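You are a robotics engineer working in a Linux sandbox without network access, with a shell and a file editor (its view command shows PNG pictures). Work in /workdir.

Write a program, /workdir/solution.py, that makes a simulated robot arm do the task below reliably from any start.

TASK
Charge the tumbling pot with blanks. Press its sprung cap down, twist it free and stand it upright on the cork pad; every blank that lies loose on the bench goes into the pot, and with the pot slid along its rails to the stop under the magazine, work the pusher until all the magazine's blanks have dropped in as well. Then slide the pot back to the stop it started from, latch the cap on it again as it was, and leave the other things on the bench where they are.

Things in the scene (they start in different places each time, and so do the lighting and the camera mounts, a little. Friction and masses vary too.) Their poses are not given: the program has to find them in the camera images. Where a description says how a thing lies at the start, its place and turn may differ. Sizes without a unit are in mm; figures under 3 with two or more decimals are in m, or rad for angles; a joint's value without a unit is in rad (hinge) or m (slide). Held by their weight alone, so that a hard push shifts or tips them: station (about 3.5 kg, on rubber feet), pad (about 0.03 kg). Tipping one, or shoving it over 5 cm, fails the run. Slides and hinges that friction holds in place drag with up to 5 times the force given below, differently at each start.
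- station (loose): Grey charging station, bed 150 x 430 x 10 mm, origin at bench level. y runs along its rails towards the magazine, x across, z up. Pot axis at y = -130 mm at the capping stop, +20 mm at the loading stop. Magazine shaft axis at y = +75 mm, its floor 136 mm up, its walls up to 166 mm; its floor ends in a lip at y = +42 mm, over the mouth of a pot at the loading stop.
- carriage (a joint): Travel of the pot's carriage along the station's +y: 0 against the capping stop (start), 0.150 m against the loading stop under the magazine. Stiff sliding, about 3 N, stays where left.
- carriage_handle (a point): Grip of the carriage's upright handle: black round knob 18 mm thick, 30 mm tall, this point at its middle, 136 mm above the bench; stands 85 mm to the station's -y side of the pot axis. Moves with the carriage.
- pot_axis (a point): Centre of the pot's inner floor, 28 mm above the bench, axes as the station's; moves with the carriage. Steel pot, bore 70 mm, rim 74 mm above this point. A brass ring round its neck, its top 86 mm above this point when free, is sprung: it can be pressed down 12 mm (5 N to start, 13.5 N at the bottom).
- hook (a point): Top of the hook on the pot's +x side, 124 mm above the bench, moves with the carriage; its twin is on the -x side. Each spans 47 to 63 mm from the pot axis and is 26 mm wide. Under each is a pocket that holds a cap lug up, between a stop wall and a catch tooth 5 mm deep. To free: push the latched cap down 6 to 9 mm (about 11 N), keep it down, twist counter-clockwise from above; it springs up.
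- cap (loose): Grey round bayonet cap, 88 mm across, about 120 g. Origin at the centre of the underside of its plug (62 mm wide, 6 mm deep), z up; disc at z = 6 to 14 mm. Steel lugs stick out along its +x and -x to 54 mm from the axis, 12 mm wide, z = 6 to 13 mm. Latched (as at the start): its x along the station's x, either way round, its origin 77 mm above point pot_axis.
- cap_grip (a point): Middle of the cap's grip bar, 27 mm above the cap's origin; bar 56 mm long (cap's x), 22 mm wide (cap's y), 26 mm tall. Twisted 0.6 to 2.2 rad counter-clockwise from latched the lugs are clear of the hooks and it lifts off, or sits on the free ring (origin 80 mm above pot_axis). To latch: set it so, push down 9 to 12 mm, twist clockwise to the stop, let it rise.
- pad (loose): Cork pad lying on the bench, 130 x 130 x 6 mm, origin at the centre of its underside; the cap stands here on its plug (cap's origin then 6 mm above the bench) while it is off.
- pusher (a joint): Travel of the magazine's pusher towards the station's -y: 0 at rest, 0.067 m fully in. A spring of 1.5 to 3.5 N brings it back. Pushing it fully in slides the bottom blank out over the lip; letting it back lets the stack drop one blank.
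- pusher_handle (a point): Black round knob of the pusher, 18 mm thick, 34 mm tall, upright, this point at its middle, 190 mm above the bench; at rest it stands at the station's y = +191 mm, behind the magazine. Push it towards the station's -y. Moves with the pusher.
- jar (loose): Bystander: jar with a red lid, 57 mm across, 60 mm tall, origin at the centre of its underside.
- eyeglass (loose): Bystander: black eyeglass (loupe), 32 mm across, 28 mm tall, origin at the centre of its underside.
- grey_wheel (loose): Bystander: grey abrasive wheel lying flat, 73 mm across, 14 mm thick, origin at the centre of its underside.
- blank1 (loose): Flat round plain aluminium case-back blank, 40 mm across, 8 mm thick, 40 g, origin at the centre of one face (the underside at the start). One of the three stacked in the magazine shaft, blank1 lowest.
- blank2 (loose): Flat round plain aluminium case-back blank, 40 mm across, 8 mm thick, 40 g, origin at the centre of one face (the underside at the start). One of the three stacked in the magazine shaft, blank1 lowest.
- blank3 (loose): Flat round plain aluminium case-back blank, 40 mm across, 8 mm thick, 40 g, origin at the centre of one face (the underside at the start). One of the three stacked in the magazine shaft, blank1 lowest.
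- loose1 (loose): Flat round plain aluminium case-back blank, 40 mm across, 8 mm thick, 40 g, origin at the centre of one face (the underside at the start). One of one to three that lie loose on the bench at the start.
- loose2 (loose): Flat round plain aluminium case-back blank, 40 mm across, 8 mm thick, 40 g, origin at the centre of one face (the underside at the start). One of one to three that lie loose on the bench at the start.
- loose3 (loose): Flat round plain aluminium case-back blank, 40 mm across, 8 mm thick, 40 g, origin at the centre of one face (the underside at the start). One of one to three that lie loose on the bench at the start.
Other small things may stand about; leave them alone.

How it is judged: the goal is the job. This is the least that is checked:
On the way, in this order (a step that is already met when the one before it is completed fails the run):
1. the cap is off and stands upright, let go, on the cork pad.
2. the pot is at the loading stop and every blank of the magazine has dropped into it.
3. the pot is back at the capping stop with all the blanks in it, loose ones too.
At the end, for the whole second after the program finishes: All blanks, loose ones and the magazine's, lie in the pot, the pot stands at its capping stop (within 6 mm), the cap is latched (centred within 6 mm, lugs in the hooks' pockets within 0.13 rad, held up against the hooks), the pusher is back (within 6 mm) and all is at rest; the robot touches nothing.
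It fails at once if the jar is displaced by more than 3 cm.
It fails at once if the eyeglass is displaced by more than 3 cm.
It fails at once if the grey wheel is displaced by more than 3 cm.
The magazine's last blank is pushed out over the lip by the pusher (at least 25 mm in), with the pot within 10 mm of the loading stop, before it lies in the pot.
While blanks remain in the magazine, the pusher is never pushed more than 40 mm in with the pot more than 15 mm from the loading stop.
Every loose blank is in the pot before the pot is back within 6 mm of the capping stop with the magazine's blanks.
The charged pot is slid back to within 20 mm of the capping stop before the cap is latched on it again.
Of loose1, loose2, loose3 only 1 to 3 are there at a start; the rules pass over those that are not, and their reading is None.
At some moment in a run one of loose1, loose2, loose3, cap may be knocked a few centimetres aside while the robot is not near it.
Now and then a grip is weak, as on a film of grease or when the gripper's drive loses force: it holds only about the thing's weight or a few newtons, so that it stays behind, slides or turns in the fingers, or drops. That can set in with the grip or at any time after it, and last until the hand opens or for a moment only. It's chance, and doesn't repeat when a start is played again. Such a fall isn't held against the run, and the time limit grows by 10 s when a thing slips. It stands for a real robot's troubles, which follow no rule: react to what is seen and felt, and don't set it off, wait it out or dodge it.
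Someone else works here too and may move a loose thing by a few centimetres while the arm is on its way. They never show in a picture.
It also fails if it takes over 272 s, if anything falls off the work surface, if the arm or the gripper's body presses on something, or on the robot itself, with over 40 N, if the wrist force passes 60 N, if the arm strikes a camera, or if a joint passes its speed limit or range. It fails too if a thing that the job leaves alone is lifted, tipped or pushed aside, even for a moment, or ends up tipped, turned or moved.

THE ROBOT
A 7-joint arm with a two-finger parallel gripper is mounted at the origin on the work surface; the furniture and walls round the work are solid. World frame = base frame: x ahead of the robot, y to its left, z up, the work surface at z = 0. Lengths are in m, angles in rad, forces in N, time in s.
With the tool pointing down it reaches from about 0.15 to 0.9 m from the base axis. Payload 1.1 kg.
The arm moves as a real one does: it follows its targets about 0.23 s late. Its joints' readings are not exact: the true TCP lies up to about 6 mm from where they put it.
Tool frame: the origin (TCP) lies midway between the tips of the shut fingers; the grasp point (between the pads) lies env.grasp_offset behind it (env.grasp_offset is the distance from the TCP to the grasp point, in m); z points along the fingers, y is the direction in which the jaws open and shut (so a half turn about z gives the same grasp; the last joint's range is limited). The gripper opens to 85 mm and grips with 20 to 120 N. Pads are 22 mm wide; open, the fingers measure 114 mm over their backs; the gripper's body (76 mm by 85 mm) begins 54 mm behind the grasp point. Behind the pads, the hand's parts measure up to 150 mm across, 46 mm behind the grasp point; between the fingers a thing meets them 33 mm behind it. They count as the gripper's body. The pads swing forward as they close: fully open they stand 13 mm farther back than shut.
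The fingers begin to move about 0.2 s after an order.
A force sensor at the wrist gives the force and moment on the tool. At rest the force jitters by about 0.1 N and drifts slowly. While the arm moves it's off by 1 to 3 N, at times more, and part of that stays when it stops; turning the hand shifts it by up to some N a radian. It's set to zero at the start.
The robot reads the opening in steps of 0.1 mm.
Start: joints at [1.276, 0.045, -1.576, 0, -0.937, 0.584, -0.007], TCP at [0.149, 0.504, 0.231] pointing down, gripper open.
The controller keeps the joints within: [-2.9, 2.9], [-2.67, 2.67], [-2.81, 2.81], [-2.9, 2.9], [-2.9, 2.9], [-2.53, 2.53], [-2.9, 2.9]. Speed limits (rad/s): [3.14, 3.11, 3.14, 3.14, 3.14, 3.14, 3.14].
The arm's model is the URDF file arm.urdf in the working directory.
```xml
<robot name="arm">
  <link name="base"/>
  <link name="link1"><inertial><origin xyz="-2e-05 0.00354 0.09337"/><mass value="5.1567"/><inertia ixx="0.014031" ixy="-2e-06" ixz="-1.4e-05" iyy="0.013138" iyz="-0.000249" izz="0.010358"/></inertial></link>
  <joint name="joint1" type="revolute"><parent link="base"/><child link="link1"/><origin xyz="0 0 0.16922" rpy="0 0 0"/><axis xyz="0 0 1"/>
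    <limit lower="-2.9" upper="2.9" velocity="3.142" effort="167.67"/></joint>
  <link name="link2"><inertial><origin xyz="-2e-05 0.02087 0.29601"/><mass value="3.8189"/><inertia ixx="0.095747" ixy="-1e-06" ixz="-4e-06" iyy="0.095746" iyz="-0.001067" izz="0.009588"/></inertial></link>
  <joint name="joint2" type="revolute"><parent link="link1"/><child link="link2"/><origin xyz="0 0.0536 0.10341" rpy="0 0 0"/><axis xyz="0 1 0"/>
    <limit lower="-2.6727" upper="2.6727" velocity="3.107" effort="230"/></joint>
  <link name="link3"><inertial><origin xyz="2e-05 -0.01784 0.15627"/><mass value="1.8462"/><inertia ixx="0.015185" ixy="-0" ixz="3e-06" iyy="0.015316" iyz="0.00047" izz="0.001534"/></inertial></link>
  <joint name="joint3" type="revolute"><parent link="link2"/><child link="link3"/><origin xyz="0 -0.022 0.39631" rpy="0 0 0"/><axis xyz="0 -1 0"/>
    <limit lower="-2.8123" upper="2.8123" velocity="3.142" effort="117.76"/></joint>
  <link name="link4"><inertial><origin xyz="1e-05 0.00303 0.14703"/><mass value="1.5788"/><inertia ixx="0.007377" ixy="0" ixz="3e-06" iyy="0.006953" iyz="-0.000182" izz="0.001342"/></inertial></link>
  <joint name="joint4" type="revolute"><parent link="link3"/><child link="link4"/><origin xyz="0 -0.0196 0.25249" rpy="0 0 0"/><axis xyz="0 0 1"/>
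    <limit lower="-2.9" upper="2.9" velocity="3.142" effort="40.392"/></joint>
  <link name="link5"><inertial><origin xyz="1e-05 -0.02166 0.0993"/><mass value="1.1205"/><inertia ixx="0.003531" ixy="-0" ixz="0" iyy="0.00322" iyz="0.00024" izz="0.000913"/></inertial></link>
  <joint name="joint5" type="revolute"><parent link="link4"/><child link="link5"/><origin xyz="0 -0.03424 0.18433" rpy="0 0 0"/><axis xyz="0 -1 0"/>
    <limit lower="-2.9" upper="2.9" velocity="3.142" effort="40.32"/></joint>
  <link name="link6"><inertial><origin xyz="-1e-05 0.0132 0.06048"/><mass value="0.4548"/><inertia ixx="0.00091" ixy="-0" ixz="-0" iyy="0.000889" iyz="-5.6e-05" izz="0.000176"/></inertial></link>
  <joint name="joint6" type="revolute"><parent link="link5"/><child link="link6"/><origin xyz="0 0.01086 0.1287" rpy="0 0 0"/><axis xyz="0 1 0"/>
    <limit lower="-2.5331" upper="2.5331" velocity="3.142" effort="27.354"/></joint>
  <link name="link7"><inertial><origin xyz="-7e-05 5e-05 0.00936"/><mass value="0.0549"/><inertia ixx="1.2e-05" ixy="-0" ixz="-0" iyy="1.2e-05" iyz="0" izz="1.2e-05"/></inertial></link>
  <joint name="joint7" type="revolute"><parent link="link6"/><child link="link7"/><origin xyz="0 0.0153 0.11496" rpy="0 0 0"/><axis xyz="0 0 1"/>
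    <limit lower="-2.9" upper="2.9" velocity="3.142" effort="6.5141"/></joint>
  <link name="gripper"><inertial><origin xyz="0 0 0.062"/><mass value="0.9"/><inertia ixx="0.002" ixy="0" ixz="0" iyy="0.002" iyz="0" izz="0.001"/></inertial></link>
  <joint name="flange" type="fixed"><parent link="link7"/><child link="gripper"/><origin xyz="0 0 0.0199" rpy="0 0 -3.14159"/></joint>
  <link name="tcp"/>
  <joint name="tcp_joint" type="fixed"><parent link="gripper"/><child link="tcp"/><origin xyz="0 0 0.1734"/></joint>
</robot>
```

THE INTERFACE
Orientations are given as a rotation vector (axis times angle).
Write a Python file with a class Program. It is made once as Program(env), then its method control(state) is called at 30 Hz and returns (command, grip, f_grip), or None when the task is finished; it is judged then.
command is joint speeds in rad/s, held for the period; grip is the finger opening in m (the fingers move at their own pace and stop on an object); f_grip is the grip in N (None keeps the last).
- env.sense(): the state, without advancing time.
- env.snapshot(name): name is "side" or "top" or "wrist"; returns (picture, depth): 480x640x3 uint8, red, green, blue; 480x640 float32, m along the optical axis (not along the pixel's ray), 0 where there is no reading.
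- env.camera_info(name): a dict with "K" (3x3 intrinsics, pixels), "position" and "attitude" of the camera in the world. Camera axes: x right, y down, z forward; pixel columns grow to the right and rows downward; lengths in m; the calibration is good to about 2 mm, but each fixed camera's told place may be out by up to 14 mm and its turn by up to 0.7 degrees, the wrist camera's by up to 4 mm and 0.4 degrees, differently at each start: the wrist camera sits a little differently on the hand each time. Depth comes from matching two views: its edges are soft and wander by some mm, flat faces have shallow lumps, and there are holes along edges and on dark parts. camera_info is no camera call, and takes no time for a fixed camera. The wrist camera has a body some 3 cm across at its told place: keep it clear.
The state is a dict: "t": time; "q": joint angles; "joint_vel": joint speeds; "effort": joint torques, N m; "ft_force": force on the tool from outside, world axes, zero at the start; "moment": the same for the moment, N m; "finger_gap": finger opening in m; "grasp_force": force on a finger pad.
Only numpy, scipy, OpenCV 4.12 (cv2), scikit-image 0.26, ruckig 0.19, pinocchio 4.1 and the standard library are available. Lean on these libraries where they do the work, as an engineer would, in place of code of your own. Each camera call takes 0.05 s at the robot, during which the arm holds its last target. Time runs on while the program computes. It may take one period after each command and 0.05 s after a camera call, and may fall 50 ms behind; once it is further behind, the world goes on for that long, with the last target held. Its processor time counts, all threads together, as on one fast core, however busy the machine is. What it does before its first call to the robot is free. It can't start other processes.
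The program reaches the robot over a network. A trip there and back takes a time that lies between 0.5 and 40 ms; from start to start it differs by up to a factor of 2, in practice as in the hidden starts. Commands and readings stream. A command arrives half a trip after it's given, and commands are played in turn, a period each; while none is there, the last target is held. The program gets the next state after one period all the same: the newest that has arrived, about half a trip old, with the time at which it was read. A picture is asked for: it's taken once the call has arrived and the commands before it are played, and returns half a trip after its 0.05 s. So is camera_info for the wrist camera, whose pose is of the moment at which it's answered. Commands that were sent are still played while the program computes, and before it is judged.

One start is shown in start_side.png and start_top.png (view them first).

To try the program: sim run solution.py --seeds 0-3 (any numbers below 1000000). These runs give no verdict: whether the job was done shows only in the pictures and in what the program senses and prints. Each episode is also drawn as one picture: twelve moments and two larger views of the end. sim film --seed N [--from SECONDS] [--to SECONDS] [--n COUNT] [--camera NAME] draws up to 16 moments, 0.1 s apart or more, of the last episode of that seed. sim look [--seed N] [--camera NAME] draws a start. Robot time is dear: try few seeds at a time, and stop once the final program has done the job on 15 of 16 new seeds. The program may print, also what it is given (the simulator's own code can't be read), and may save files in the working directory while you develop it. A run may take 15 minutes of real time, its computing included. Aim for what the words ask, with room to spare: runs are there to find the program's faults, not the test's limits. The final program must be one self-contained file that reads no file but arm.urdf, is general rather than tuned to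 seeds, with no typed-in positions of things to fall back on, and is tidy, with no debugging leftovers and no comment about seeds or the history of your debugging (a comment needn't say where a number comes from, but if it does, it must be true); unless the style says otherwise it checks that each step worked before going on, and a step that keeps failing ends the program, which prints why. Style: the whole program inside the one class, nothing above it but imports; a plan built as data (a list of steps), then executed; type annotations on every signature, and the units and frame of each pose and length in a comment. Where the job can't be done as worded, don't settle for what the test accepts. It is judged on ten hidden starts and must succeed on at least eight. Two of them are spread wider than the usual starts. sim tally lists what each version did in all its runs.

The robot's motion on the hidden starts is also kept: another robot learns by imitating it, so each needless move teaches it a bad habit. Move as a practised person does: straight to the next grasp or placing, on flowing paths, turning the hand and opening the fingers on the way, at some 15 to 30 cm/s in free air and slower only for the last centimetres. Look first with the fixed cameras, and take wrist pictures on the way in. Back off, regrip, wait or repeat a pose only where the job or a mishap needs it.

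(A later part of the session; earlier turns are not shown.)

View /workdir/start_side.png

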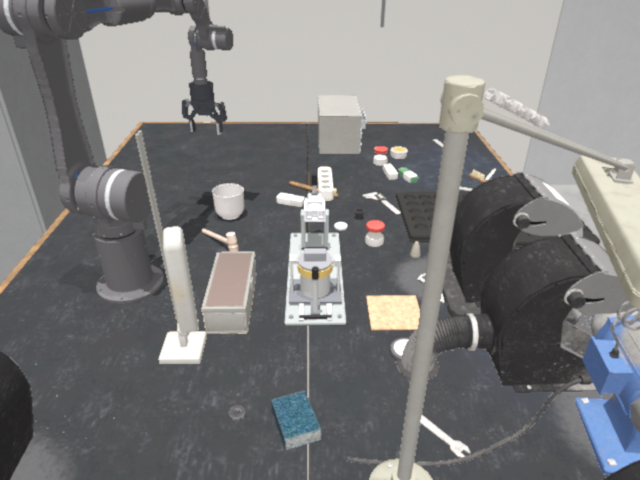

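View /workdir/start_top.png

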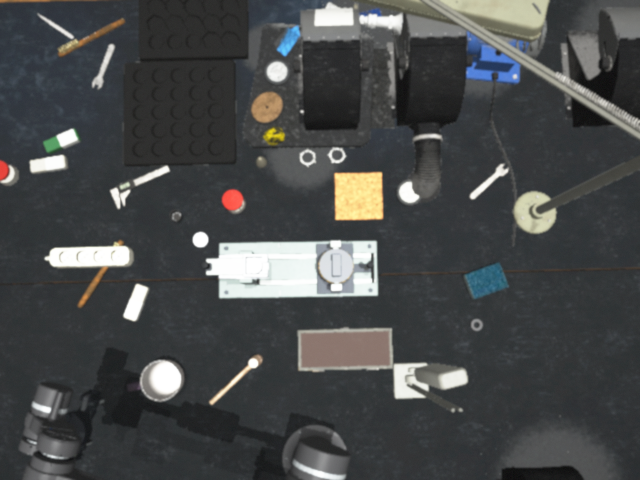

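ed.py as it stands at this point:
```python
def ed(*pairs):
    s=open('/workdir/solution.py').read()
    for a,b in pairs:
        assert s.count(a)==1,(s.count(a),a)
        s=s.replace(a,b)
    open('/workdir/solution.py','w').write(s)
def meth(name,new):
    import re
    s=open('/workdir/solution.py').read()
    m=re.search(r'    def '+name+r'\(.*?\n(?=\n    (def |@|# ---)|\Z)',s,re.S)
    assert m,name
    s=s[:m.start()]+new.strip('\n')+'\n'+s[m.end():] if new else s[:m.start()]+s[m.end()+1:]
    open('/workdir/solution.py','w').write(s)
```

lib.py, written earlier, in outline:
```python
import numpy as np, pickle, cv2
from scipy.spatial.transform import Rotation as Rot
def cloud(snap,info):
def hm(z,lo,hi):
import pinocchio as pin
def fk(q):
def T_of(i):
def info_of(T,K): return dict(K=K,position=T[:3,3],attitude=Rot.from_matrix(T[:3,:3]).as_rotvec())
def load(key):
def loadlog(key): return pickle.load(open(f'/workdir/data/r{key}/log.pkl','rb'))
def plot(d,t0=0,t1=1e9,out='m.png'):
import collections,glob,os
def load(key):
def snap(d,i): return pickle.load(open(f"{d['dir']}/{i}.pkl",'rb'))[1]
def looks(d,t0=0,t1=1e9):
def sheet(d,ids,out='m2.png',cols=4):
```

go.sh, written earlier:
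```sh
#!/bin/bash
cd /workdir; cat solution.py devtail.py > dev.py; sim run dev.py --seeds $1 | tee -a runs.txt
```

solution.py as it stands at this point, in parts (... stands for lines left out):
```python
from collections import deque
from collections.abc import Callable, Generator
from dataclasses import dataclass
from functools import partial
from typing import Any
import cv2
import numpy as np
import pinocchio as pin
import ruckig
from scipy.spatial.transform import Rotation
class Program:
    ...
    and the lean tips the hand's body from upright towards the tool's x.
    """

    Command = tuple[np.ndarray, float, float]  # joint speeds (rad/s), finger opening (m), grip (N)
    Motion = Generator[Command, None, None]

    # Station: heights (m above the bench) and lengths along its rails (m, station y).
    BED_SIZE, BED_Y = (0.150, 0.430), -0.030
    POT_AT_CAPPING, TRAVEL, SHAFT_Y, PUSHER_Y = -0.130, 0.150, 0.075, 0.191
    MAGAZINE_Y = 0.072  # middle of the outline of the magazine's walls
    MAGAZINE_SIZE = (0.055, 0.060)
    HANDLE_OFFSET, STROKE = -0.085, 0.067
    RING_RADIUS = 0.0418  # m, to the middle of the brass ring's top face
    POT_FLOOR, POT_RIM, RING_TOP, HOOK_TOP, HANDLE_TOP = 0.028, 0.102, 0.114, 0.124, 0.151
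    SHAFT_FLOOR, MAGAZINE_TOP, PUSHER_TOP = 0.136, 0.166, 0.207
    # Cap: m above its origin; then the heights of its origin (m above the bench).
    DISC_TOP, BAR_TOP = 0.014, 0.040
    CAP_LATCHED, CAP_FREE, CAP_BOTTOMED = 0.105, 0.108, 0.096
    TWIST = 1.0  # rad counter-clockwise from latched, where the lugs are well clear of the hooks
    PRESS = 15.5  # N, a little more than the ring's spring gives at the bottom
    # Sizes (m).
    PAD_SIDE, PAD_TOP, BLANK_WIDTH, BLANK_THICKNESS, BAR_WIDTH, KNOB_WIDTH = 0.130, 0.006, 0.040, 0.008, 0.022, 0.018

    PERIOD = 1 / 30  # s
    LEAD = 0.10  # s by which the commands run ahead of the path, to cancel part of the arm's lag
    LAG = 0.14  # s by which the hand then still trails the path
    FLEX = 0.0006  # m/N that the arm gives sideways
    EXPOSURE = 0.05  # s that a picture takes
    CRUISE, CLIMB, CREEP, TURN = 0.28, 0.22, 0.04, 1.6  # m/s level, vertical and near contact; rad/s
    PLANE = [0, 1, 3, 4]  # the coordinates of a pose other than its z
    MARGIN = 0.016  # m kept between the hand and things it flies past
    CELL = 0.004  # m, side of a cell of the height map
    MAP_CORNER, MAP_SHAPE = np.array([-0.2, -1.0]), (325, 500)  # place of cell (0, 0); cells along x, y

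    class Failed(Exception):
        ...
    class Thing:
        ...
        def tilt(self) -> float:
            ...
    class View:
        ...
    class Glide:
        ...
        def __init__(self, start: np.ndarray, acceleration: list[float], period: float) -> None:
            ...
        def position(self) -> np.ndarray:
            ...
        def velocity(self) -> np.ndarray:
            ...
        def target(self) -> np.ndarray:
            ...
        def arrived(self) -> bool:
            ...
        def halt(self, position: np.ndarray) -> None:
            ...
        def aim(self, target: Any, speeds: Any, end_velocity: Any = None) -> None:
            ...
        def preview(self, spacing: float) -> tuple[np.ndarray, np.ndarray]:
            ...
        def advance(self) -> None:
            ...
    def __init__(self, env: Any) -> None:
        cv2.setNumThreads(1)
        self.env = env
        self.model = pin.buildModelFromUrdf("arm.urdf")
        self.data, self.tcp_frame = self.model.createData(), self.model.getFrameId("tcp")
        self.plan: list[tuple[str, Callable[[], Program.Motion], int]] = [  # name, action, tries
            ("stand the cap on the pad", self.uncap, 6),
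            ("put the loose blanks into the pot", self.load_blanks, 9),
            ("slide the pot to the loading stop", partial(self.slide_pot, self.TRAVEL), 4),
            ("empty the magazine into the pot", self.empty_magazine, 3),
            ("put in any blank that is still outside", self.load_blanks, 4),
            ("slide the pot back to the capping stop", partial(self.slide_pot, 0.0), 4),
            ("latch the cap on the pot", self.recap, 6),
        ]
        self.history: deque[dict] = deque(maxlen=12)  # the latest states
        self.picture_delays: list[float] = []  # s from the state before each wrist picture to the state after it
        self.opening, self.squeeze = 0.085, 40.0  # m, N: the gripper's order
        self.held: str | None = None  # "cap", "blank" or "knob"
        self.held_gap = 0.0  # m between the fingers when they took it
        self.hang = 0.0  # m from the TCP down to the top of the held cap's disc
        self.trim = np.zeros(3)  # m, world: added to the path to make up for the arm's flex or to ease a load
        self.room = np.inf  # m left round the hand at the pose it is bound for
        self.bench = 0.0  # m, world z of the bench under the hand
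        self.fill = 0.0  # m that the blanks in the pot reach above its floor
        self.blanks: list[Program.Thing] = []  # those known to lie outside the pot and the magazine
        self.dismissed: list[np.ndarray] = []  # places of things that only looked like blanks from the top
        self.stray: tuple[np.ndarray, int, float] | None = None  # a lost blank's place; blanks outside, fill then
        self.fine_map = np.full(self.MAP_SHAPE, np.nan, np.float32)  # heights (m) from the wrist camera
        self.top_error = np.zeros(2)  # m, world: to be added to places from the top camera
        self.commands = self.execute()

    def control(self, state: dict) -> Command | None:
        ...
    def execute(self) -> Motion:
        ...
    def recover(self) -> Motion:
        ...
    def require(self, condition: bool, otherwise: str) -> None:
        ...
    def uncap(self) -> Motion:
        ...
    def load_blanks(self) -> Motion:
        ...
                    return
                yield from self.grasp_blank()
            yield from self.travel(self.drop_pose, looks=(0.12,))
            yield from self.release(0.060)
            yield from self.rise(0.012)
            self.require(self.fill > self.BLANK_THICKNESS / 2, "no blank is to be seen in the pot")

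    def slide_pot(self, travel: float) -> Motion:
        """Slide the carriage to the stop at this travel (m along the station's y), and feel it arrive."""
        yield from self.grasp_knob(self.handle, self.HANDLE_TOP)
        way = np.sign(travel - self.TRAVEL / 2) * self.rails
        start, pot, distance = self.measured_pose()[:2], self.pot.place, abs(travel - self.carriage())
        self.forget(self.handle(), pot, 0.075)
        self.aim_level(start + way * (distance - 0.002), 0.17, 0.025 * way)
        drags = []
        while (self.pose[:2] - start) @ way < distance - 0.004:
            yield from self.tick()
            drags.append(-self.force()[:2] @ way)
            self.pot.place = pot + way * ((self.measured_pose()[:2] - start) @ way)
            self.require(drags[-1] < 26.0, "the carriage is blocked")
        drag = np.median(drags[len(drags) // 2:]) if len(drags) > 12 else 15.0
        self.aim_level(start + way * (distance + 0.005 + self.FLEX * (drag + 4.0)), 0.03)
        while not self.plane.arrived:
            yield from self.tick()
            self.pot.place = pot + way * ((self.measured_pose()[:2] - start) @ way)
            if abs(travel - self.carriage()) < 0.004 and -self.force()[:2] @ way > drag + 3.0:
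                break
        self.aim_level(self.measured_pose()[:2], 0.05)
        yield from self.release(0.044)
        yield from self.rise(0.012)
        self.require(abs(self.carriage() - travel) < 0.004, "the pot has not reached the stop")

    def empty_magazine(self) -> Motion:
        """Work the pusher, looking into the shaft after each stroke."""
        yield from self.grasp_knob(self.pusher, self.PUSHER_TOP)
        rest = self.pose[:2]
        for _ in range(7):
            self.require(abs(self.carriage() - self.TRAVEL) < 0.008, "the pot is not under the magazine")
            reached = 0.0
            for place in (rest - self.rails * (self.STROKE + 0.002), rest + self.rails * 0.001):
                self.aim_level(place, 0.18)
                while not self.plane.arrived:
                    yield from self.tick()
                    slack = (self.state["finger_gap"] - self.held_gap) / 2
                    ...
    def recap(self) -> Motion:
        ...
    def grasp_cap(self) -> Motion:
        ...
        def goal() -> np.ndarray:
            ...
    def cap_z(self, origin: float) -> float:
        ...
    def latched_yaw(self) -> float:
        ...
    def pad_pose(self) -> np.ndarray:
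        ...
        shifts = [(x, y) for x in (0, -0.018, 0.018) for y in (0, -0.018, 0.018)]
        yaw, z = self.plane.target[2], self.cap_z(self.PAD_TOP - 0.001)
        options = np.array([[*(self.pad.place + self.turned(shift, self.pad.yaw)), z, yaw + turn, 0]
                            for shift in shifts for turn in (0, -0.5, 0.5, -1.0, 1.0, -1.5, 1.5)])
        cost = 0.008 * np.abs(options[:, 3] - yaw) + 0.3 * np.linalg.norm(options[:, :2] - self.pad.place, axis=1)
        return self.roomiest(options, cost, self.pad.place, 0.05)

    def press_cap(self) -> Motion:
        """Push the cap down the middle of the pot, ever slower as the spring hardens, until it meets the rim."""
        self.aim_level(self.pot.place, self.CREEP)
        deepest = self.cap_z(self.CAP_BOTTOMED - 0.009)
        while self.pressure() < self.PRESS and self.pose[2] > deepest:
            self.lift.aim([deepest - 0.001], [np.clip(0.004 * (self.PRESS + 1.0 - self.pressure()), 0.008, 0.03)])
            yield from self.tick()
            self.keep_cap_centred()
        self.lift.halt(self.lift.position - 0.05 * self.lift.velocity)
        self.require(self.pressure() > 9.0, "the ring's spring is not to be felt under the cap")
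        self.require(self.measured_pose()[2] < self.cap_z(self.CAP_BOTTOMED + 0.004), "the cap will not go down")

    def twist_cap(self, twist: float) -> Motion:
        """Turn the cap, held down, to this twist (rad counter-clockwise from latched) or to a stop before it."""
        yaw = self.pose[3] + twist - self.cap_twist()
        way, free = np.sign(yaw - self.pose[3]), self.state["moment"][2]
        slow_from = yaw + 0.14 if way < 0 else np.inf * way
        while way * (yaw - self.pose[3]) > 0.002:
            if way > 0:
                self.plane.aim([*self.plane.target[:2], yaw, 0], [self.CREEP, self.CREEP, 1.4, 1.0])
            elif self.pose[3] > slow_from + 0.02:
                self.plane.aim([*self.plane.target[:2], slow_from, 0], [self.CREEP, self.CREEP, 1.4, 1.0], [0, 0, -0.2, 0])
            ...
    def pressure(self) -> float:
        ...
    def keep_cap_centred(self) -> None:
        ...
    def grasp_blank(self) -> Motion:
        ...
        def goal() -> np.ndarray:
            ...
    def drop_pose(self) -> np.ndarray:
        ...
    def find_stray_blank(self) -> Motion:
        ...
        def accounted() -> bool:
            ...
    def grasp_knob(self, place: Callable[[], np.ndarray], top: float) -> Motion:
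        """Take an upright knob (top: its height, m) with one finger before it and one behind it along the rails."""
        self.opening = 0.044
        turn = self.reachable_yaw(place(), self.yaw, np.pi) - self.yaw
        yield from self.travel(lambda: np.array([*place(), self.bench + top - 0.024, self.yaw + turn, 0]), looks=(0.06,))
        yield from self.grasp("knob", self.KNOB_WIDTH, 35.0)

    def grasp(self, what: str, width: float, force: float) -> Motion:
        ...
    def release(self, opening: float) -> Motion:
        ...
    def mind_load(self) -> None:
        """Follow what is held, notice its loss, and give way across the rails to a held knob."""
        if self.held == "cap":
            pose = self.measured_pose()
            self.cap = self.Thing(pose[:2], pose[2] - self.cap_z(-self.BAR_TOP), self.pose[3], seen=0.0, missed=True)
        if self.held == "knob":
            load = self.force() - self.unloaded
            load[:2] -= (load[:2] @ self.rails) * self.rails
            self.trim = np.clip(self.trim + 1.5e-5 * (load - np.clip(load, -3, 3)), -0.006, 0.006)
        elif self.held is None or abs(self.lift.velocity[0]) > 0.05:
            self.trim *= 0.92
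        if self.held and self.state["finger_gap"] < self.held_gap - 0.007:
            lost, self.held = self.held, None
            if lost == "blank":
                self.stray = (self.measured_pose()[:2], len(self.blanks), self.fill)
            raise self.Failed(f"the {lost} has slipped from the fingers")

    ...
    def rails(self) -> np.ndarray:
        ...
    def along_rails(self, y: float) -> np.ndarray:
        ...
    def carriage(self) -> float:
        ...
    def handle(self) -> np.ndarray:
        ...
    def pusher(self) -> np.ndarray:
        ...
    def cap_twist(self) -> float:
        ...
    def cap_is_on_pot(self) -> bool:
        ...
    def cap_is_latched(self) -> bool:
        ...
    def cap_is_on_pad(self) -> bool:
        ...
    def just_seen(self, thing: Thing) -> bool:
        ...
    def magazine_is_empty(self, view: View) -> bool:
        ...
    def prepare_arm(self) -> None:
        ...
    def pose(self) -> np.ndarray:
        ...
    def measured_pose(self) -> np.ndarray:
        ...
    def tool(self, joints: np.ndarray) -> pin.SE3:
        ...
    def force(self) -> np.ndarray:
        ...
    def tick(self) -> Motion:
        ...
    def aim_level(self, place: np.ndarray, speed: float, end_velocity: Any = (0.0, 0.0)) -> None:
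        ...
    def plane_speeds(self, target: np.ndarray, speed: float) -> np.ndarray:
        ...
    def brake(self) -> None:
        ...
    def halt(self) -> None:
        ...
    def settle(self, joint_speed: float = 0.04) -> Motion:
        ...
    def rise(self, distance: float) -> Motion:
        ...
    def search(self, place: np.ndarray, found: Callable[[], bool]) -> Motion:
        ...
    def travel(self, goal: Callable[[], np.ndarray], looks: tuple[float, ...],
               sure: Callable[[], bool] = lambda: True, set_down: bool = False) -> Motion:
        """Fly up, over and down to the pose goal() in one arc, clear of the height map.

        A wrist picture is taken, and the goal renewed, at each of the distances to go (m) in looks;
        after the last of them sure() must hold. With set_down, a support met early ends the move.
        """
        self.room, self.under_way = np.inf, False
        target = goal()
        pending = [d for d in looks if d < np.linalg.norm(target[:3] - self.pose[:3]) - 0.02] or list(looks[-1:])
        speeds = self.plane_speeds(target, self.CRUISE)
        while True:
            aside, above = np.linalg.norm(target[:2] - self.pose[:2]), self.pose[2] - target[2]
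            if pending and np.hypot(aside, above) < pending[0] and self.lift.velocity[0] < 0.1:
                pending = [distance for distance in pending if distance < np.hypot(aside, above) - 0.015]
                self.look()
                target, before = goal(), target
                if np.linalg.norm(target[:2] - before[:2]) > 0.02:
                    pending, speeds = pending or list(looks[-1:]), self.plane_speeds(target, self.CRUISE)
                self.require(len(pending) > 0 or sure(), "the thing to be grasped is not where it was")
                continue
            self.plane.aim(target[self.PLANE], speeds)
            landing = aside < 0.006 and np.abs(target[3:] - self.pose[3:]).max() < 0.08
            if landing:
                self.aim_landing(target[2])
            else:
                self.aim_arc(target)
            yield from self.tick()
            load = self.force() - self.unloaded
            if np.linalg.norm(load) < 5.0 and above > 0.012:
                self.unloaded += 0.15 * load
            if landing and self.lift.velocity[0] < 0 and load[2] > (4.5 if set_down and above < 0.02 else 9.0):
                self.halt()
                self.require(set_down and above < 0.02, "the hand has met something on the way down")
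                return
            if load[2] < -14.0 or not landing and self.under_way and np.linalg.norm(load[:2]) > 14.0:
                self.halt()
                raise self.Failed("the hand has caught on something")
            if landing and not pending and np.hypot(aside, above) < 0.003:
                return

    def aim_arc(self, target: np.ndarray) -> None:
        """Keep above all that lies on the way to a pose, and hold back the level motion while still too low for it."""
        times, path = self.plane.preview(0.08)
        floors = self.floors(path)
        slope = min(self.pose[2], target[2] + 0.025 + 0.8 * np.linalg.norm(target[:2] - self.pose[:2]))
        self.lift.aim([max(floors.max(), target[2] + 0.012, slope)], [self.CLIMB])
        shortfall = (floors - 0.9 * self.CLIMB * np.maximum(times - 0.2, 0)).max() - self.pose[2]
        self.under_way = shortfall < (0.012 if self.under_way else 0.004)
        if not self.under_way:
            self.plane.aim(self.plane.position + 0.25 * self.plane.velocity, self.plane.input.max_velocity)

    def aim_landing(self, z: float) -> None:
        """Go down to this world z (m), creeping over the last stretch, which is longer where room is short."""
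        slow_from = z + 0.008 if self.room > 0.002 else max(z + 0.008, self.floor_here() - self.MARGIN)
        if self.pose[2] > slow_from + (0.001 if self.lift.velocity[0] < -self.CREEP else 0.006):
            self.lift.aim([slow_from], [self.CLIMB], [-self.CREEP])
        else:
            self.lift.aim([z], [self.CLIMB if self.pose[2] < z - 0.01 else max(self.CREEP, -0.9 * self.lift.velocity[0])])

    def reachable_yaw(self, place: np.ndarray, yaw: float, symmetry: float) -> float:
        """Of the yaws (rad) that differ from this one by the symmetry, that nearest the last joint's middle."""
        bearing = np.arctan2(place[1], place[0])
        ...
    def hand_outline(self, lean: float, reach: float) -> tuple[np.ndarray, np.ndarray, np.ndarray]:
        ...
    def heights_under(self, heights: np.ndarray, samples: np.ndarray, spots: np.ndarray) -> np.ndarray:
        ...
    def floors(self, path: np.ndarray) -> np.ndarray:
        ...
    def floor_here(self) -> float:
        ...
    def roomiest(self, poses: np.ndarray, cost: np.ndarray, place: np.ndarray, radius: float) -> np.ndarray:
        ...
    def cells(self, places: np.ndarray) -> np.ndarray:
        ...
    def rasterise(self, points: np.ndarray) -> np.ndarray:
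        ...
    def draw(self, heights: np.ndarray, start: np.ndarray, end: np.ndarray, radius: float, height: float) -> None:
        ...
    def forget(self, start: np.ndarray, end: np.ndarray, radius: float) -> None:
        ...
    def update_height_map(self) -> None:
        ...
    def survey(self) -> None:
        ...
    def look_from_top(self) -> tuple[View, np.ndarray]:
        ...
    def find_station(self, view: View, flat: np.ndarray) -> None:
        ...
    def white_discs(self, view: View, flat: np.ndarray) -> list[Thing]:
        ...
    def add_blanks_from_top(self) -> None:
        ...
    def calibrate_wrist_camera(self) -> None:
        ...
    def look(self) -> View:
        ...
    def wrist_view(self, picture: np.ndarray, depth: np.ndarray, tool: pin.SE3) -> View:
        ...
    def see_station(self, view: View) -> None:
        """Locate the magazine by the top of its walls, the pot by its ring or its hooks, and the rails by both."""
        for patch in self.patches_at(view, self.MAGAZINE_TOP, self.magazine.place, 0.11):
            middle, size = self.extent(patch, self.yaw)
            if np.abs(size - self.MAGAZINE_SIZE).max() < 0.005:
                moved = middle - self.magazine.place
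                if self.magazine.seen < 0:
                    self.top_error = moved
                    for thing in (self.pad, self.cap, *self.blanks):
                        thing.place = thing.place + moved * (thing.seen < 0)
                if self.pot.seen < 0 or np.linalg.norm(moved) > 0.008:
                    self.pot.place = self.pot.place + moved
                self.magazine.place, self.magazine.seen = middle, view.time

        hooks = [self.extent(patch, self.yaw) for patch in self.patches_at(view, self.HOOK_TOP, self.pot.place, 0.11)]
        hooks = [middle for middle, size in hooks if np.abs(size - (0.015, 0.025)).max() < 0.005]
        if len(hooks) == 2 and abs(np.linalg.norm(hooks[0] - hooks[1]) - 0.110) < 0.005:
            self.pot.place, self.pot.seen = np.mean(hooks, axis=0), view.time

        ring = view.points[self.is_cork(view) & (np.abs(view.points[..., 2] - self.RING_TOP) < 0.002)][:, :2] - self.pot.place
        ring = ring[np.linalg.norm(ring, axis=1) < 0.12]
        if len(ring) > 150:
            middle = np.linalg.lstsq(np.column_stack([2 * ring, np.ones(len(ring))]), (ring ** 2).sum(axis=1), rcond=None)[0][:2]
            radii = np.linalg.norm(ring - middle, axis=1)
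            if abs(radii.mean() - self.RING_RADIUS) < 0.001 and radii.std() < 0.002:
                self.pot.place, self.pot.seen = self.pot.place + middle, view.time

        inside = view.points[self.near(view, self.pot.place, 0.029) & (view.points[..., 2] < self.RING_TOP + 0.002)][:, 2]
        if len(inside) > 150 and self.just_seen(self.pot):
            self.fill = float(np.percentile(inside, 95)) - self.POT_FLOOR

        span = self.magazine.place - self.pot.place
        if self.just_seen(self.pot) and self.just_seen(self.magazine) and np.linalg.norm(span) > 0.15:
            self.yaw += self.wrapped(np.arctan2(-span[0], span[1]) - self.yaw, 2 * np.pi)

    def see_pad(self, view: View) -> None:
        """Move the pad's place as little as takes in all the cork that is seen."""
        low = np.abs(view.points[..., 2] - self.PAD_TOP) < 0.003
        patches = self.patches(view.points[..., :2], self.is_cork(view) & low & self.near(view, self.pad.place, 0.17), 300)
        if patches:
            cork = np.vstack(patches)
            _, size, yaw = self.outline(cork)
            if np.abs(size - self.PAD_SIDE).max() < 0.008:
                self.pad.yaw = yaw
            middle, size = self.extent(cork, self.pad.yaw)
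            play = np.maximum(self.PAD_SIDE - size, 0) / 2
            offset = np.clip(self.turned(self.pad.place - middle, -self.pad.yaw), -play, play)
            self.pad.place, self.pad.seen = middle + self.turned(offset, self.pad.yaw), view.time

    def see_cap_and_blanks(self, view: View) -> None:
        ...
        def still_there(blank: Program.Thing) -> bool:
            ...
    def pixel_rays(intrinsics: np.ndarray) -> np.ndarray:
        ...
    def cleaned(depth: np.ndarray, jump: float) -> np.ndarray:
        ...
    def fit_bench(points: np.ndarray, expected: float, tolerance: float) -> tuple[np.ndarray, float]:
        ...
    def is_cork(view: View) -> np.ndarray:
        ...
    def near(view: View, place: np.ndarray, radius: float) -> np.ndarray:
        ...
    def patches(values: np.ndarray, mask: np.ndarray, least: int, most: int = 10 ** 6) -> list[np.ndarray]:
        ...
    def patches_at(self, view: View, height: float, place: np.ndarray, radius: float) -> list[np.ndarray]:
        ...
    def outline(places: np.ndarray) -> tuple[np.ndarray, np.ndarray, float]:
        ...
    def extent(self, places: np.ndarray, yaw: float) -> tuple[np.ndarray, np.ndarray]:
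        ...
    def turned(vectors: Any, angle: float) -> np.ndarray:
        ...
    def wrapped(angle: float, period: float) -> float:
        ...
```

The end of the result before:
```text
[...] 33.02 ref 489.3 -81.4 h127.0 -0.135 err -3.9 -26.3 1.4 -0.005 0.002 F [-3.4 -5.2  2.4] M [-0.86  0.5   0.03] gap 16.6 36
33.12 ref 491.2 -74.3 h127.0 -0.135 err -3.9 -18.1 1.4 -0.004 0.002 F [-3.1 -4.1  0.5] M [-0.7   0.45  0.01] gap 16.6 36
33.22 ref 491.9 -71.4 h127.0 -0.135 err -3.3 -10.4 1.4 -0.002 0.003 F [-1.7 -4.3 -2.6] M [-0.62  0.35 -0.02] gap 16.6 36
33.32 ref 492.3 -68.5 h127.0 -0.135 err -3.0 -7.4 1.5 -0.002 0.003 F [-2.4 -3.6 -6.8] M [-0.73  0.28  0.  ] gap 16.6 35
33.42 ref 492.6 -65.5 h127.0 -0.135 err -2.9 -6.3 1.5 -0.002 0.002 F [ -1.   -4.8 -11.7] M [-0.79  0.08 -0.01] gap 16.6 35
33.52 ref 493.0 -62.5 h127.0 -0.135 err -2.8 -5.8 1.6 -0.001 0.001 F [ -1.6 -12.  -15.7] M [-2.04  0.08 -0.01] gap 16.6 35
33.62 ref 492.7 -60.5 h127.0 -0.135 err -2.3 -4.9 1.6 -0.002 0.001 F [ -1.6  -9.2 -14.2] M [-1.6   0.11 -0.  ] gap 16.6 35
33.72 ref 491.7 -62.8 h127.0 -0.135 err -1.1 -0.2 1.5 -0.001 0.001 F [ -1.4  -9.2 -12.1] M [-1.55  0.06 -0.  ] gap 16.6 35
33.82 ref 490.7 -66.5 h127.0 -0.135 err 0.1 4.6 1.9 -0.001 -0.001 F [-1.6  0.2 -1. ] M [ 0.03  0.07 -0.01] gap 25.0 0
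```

```bash
cd /workdir; cat > e3.py <<'E'
from ed import *
meth('slide_pot','''
    def slide_pot(self, travel: float) -> Motion:
        """Slide the carriage to the stop at this travel (m along the station's y).

        The station's feet hold little more than a stiff carriage drags, so the hand bears down as the drag demands.
        """
        if not (self.just_seen(self.pot) and abs(self.carriage() - travel) < 0.003):
            yield from self.grasp_knob(self.handle, self.HANDLE_TOP)
            way = np.sign(travel - self.TRAVEL / 2) * self.rails
            start, pot = self.measured_pose()[:2], self.pot.place
            distance, drag = max((travel - self.carriage()) * (way @ self.rails), 0.0), 0.0
            self.forget(self.handle(), pot, 0.075)
            while True:
                end = distance + 0.0015 + self.FLEX * drag
                to_go = end - (self.pose[:2] - start) @ way
                if to_go > 0.008:
                    self.aim_level(start + way * (distance - 0.006), 0.17, 0.03 * way) if to_go > end - distance + 0.008 \\
                        else self.aim_level(start + way * end, 0.04)
                else:
                    self.aim_level(start + way * end, 0.04)
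                yield from self.tick()
                done, load = (self.measured_pose()[:2] - start) @ way, (self.unloaded - self.force())[:2] @ way
                self.pot.place = pot + way * done
                self.require(load < 26.0, "the carriage is blocked")
                if done < distance - 0.005:
                    drag += 0.2 * (load - drag)
                    self.bearing = np.clip(2.0 * drag - 4.0, 10.0, 24.0)
                elif load > drag + 3.0 or self.plane.arrived:
                    break
            self.aim_level(self.measured_pose()[:2], 0.05)
            yield from self.release(0.044)
            yield from self.rise(0.012)
        self.require(self.just_seen(self.pot) and abs(self.carriage() - travel) < 0.004, "the pot is not at the stop")
''')
meth('slide_pot','''
    def slide_pot(self, travel: float) -> Motion:
        """Slide the carriage to the stop at this travel (m along the station's y).

        The station's feet hold little more than a stiff carriage drags, so the hand bears down as the drag demands.
        """
        yield from self.grasp_knob(self.handle, self.HANDLE_TOP)
        way = np.sign(travel - self.TRAVEL / 2) * self.rails
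        start, pot = self.measured_pose()[:2], self.pot.place
        distance, drag = max((travel - self.carriage()) * (way @ self.rails), 0.0), 0.0
        self.forget(self.handle(), pot, 0.075)
        while True:
            if (self.pose[:2] - start) @ way < distance - 0.008:
                self.aim_level(start + way * (distance - 0.006), 0.17, 0.03 * way)
            else:
                self.aim_level(start + way * (distance + 0.002 + self.FLEX * drag), 0.05)
            yield from self.tick()
            done, load = (self.measured_pose()[:2] - start) @ way, (self.unloaded - self.force())[:2] @ way
            self.pot.place = pot + way * done
            self.require(load < 26.0, "the carriage is blocked")
            if done < distance - 0.005:
                drag += 0.2 * (load - drag)
                self.bearing = np.clip(2.0 * drag - 4.0, 10.0, 24.0)
            elif load > drag + 3.0:
                break
            if self.plane.arrived and np.abs(self.state["joint_vel"]).max() < 0.02:
                break
        self.aim_level(self.measured_pose()[:2], 0.05)
        yield from self.release(0.044)
        yield from self.rise(0.012)
        self.require(abs(self.carriage() - travel) < 0.004, "the pot is not at the stop")
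''')
meth('press_cap','''
    def press_cap(self) -> Motion:
        """Push the cap down the middle of the pot until it is felt to meet the rim."""
        self.aim_level(self.pot.place, self.CREEP)
        expected = self.cap_z(self.CAP_BOTTOMED) - 0.002  # the pressing arm gives by about this much
        deepest = expected - 0.008
        while self.pressure() < self.PRESS and self.pose[2] > deepest:
            if self.pose[2] > expected + 0.0005:
                self.lift.aim([expected], [0.035], [-0.008])
            else:
                self.lift.aim([deepest - 0.001], [0.008])
            yield from self.tick()
            self.keep_cap_centred()
        self.lift.halt(self.lift.position - self.LAG * self.lift.velocity)
        self.require(self.pressure() > 9.0, "the ring's spring is not to be felt under the cap")
        self.require(self.measured_pose()[2] < self.cap_z(self.CAP_BOTTOMED + 0.004), "the cap will not go down")
''')
meth('aim_arc','''
    def aim_arc(self, target: np.ndarray) -> None:
        """Fly as low as keeps above all on the way to a pose; hold back the level motion while too low for it."""
        times, path = self.plane.preview(0.08)
        floors = self.floors(path)
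        moved = np.abs((path - path[0]) * [1, 1, 0.06, 0.1]).max(axis=1) > 0.003
        lowest = max(floors[-1], target[2] + 0.012,
                     min(self.pose[2], target[2] + 0.025 + 0.8 * np.linalg.norm(target[:2] - self.pose[:2])))
        for z, allowed in ((lowest, 0.002), (max(lowest, floors.max()), 0.012 if self.under_way else 0.005)):
            self.lift.aim([z], [self.CLIMB])
            lift_times, heights = self.lift.preview(0.08)
            if np.all((floors - np.interp(times, lift_times, heights[:, 0]))[moved] < allowed):
                self.under_way = True
                return
        self.under_way = False
        self.plane.aim(self.plane.position + 0.25 * self.plane.velocity, self.plane.input.max_velocity)
''')
ed(("""            load = self.force() - self.unloaded
            load[:2] -=""","""            load = self.force() - self.unloaded - [0, 0, self.bearing]
            load[:2] -="""),
("self.trim + 1.5e-5 * (load - np.clip(load, -3, 3))","self.trim + 2e-5 * (load - np.clip(load, -2, 2))"),
("        self.opening = 0.044\n","        self.opening, self.bearing = 0.044, 10.0\n"),
("        self.room = np.inf  # m","        self.bearing = 0.0  # N with which to bear down on a held knob\n        self.under_way = False  # whether the level part of a flight has begun\n        self.room = np.inf  # m"),
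("PRESS = 15.5","PRESS = 14.5"),
("0.28, 0.22, 0.04, 1.6","0.27, 0.21, 0.04, 1.6"),
("FLEX = 0.0006","FLEX = 0.0007"),
("""        span = self.magazine.place - self.pot.place
""","""        if self.magazine.seen >= 0 and not self.just_seen(self.magazine):
            self.see_bed_end(view)
        span = self.magazine.place - self.pot.place
"""),
("""    def see_pad(""",'''    def see_bed_end(self, view: View) -> None:
        """Follow a slip of the station along its rails by the bed's near end, while the magazine is out of view."""
        end = self.along_rails(self.BED_Y - self.BED_SIZE[1] / 2)
        points = view.points[self.near(view, end, 0.07)]
        along = (points[:, :2] - end) @ self.rails
        bed, bench = along[np.abs(points[:, 2] - self.BED_TOP) < 0.0015], along[np.abs(points[:, 2]) < 0.0015]
        if min(len(bed), len(bench)) > 200:
            last, first = np.percentile(bench, 99), np.percentile(bed, 1)
            if -0.001 < first - last < 0.012:
                self.magazine.place = self.magazine.place + (first + last) / 2 * self.rails

    def see_pad('''),
("BED_SIZE, BED_Y = (0.150, 0.430), -0.030","BED_SIZE, BED_Y, BED_TOP = (0.150, 0.430), -0.030, 0.010"),
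)
E
python e3.py; cat > last.py <<'E'
from lib import *
import sys
k=sys.argv[1] if len(sys.argv)>1 else max(glob.glob('data/r*/log.pkl'),key=os.path.getmtime)[6:-8]
d=load(k);plot(d);looks(d)
E
./go.sh 2; python last.py | tail -22
```

View /workdir/m.png

```text
seed 2: ran (56.84 s)
  peaks (forces smoothed over 0.04 s; joint_speed as a share of its limit): {'wrist_N': 28.01, 'joint_speed': 0.42}; upsets: ['pad was moved 19 mm at 7.6 s']
  printed:
    key 0.3571_-0.0147
    mount [ 0.0805  0.0093 -0.1415] blanks 3
    Done: the pot is charged and capped.
seed 2 drawn, picture: /workdir/pics/film_8_2.png
1 run
 17.4 #16 None [0.558 0.248 0.129] fill 0.009 bench -0.0053 yaw -0.1296 car 0.0031 nb 2 cpu 0.021 pad[ 0.7096 -0.081 ] b0[0.4186 0.3688]h0.0079 b1[0.5553 0.2503]h0.0082
 17.8 #17 None [0.557 0.251 0.051] fill 0.009 bench -0.0054 yaw -0.1296 car 0.0031 nb 2 cpu 0.023 b0[0.555 0.25 ]h0.0081
 21.0 #18 blank [ 0.502 -0.045  0.225] fill 0.009 bench -0.0048 yaw -0.1341 car 0.0028 nb 1 cpu 0.040 mag[0.5086 0.0665] pot[ 0.4819 -0.1314] cap[ 0.7135 -0.0847]h0.0459 y0.87 t0.01 pad[ 0.7133 -0.0837]
 22.6 #19 None [ 0.481 -0.131  0.138] fill 0.017 bench -0.0049 yaw -0.1341 car 0.0033 nb 1 cpu 0.045 pot[ 0.4823 -0.1333] pad[ 0.7133 -0.0844]
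 24.3 #20 None [0.439 0.21  0.179] fill 0.017 bench -0.0048 yaw -0.1341 car 0.0033 nb 1 cpu 0.024 b0[0.4195 0.3675]h0.0080
 24.8 #21 None [0.427 0.317 0.124] fill 0.017 bench -0.0050 yaw -0.1341 car 0.0033 nb 1 cpu 0.029 b0[0.4177 0.3671]h0.0079
 25.1 #22 None [0.422 0.369 0.055] fill 0.017 bench -0.0052 yaw -0.1341 car 0.0033 nb 1 cpu 0.029 b0[0.4165 0.367 ]h0.0079
 28.1 #23 blank [ 0.464 -0.005  0.185] fill 0.017 bench -0.0046 yaw -0.1334 car 0.0025 nb 0 cpu 0.043 mag[0.5073 0.0667] pot[ 0.4807 -0.1315] cap[ 0.7123 -0.0847]h0.0459 y0.88 t0.01 pad[ 0.7132 -0.0844]
 29.8 #24 None [ 0.479 -0.131  0.138] fill 0.026 bench -0.0053 yaw -0.1334 car 0.0034 nb 0 cpu 0.035 pot[ 0.4821 -0.1332] pad[ 0.7132 -0.0846]
 30.5 #26 None [ 0.475 -0.168  0.171] fill 0.026 bench -0.0049 yaw -0.1334 car 0.0014 nb 0 cpu 0.042 pot[ 0.4825 -0.1332]
 34.4 #27 None [ 0.487 -0.07   0.136] fill 0.026 bench -0.0049 yaw -0.1334 car 0.1494 nb 0 cpu 0.027 pot[0.5011 0.0129]
 35.5 #28 None [0.514 0.11  0.224] fill 0.024 bench -0.0049 yaw -0.1334 car 0.1504 nb 0 cpu 0.024 mag[0.5069 0.0682] pot[0.4998 0.0167] pad[ 0.7117 -0.0831]
 38.4 #29 knob [0.523 0.186 0.179] fill 0.024 bench -0.0052 yaw -0.1334 car 0.1508 nb 0 cpu 0.024 mag[0.5052 0.0693] pot[0.4981 0.0181] pad[ 0.7103 -0.0822]
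 39.9 #30 knob [0.523 0.186 0.179] fill 0.024 bench -0.0052 yaw -0.1334 car 0.1509 nb 0 cpu 0.029 mag[0.5048 0.0693] pot[0.4979 0.0181] pad[ 0.7103 -0.082 ]
 41.4 #31 knob [0.523 0.186 0.179] fill 0.024 bench -0.0051 yaw -0.1334 car 0.1510 nb 0 cpu 0.033 mag[0.5046 0.0693] pot[0.4981 0.0183] pad[ 0.7103 -0.0819]
 43.3 #33 None [ 0.49  -0.047  0.202] fill 0.054 bench -0.0050 yaw -0.1334 car 0.1495 nb 0 cpu 0.036 mag[0.5082 0.0665] pot[0.5013 0.0139] pad[ 0.7103 -0.0819]
 47.0 #34 None [ 0.472 -0.219  0.135] fill 0.055 bench -0.0050 yaw -0.1334 car -0.0007 nb 0 cpu 0.030 pot[ 0.4828 -0.1355]
 47.5 #35 None [ 0.505 -0.201  0.171] fill 0.054 bench -0.0051 yaw -0.1334 car 0.0005 nb 0 cpu 0.031 pot[ 0.4822 -0.1353] pad[ 0.7104 -0.0854]
 48.1 #36 None [ 0.645 -0.123  0.152] fill 0.054 bench -0.0053 yaw -0.1334 car 0.0005 nb 0 cpu 0.029 cap[ 0.7146 -0.0832]h0.0459 y0.88 t0.01 pad[ 0.7138 -0.0827]
 48.5 #37 None [ 0.707 -0.087  0.086] fill 0.054 bench -0.0050 yaw -0.1334 car 0.0005 nb 0 cpu 0.027 cap[ 0.7136 -0.0819]h0.0459 y0.86 t0.01 pad[ 0.7137 -0.0821]
 50.7 #38 cap [ 0.592 -0.11   0.18 ] fill 0.054 bench -0.0054 yaw -0.1334 car 0.0005 nb 0 cpu 0.037 pad[ 0.7137 -0.0821]
 55.3 #39 None [ 0.483 -0.135  0.172] fill 0.054 bench -0.0059 yaw -0.1334 car 0.0014 nb 0 cpu 0.046 pot[ 0.4823 -0.1337] cap[ 0.4801 -0.1356]h0.1452 y3.01 t0.01 pad[ 0.7137 -0.0821]
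```

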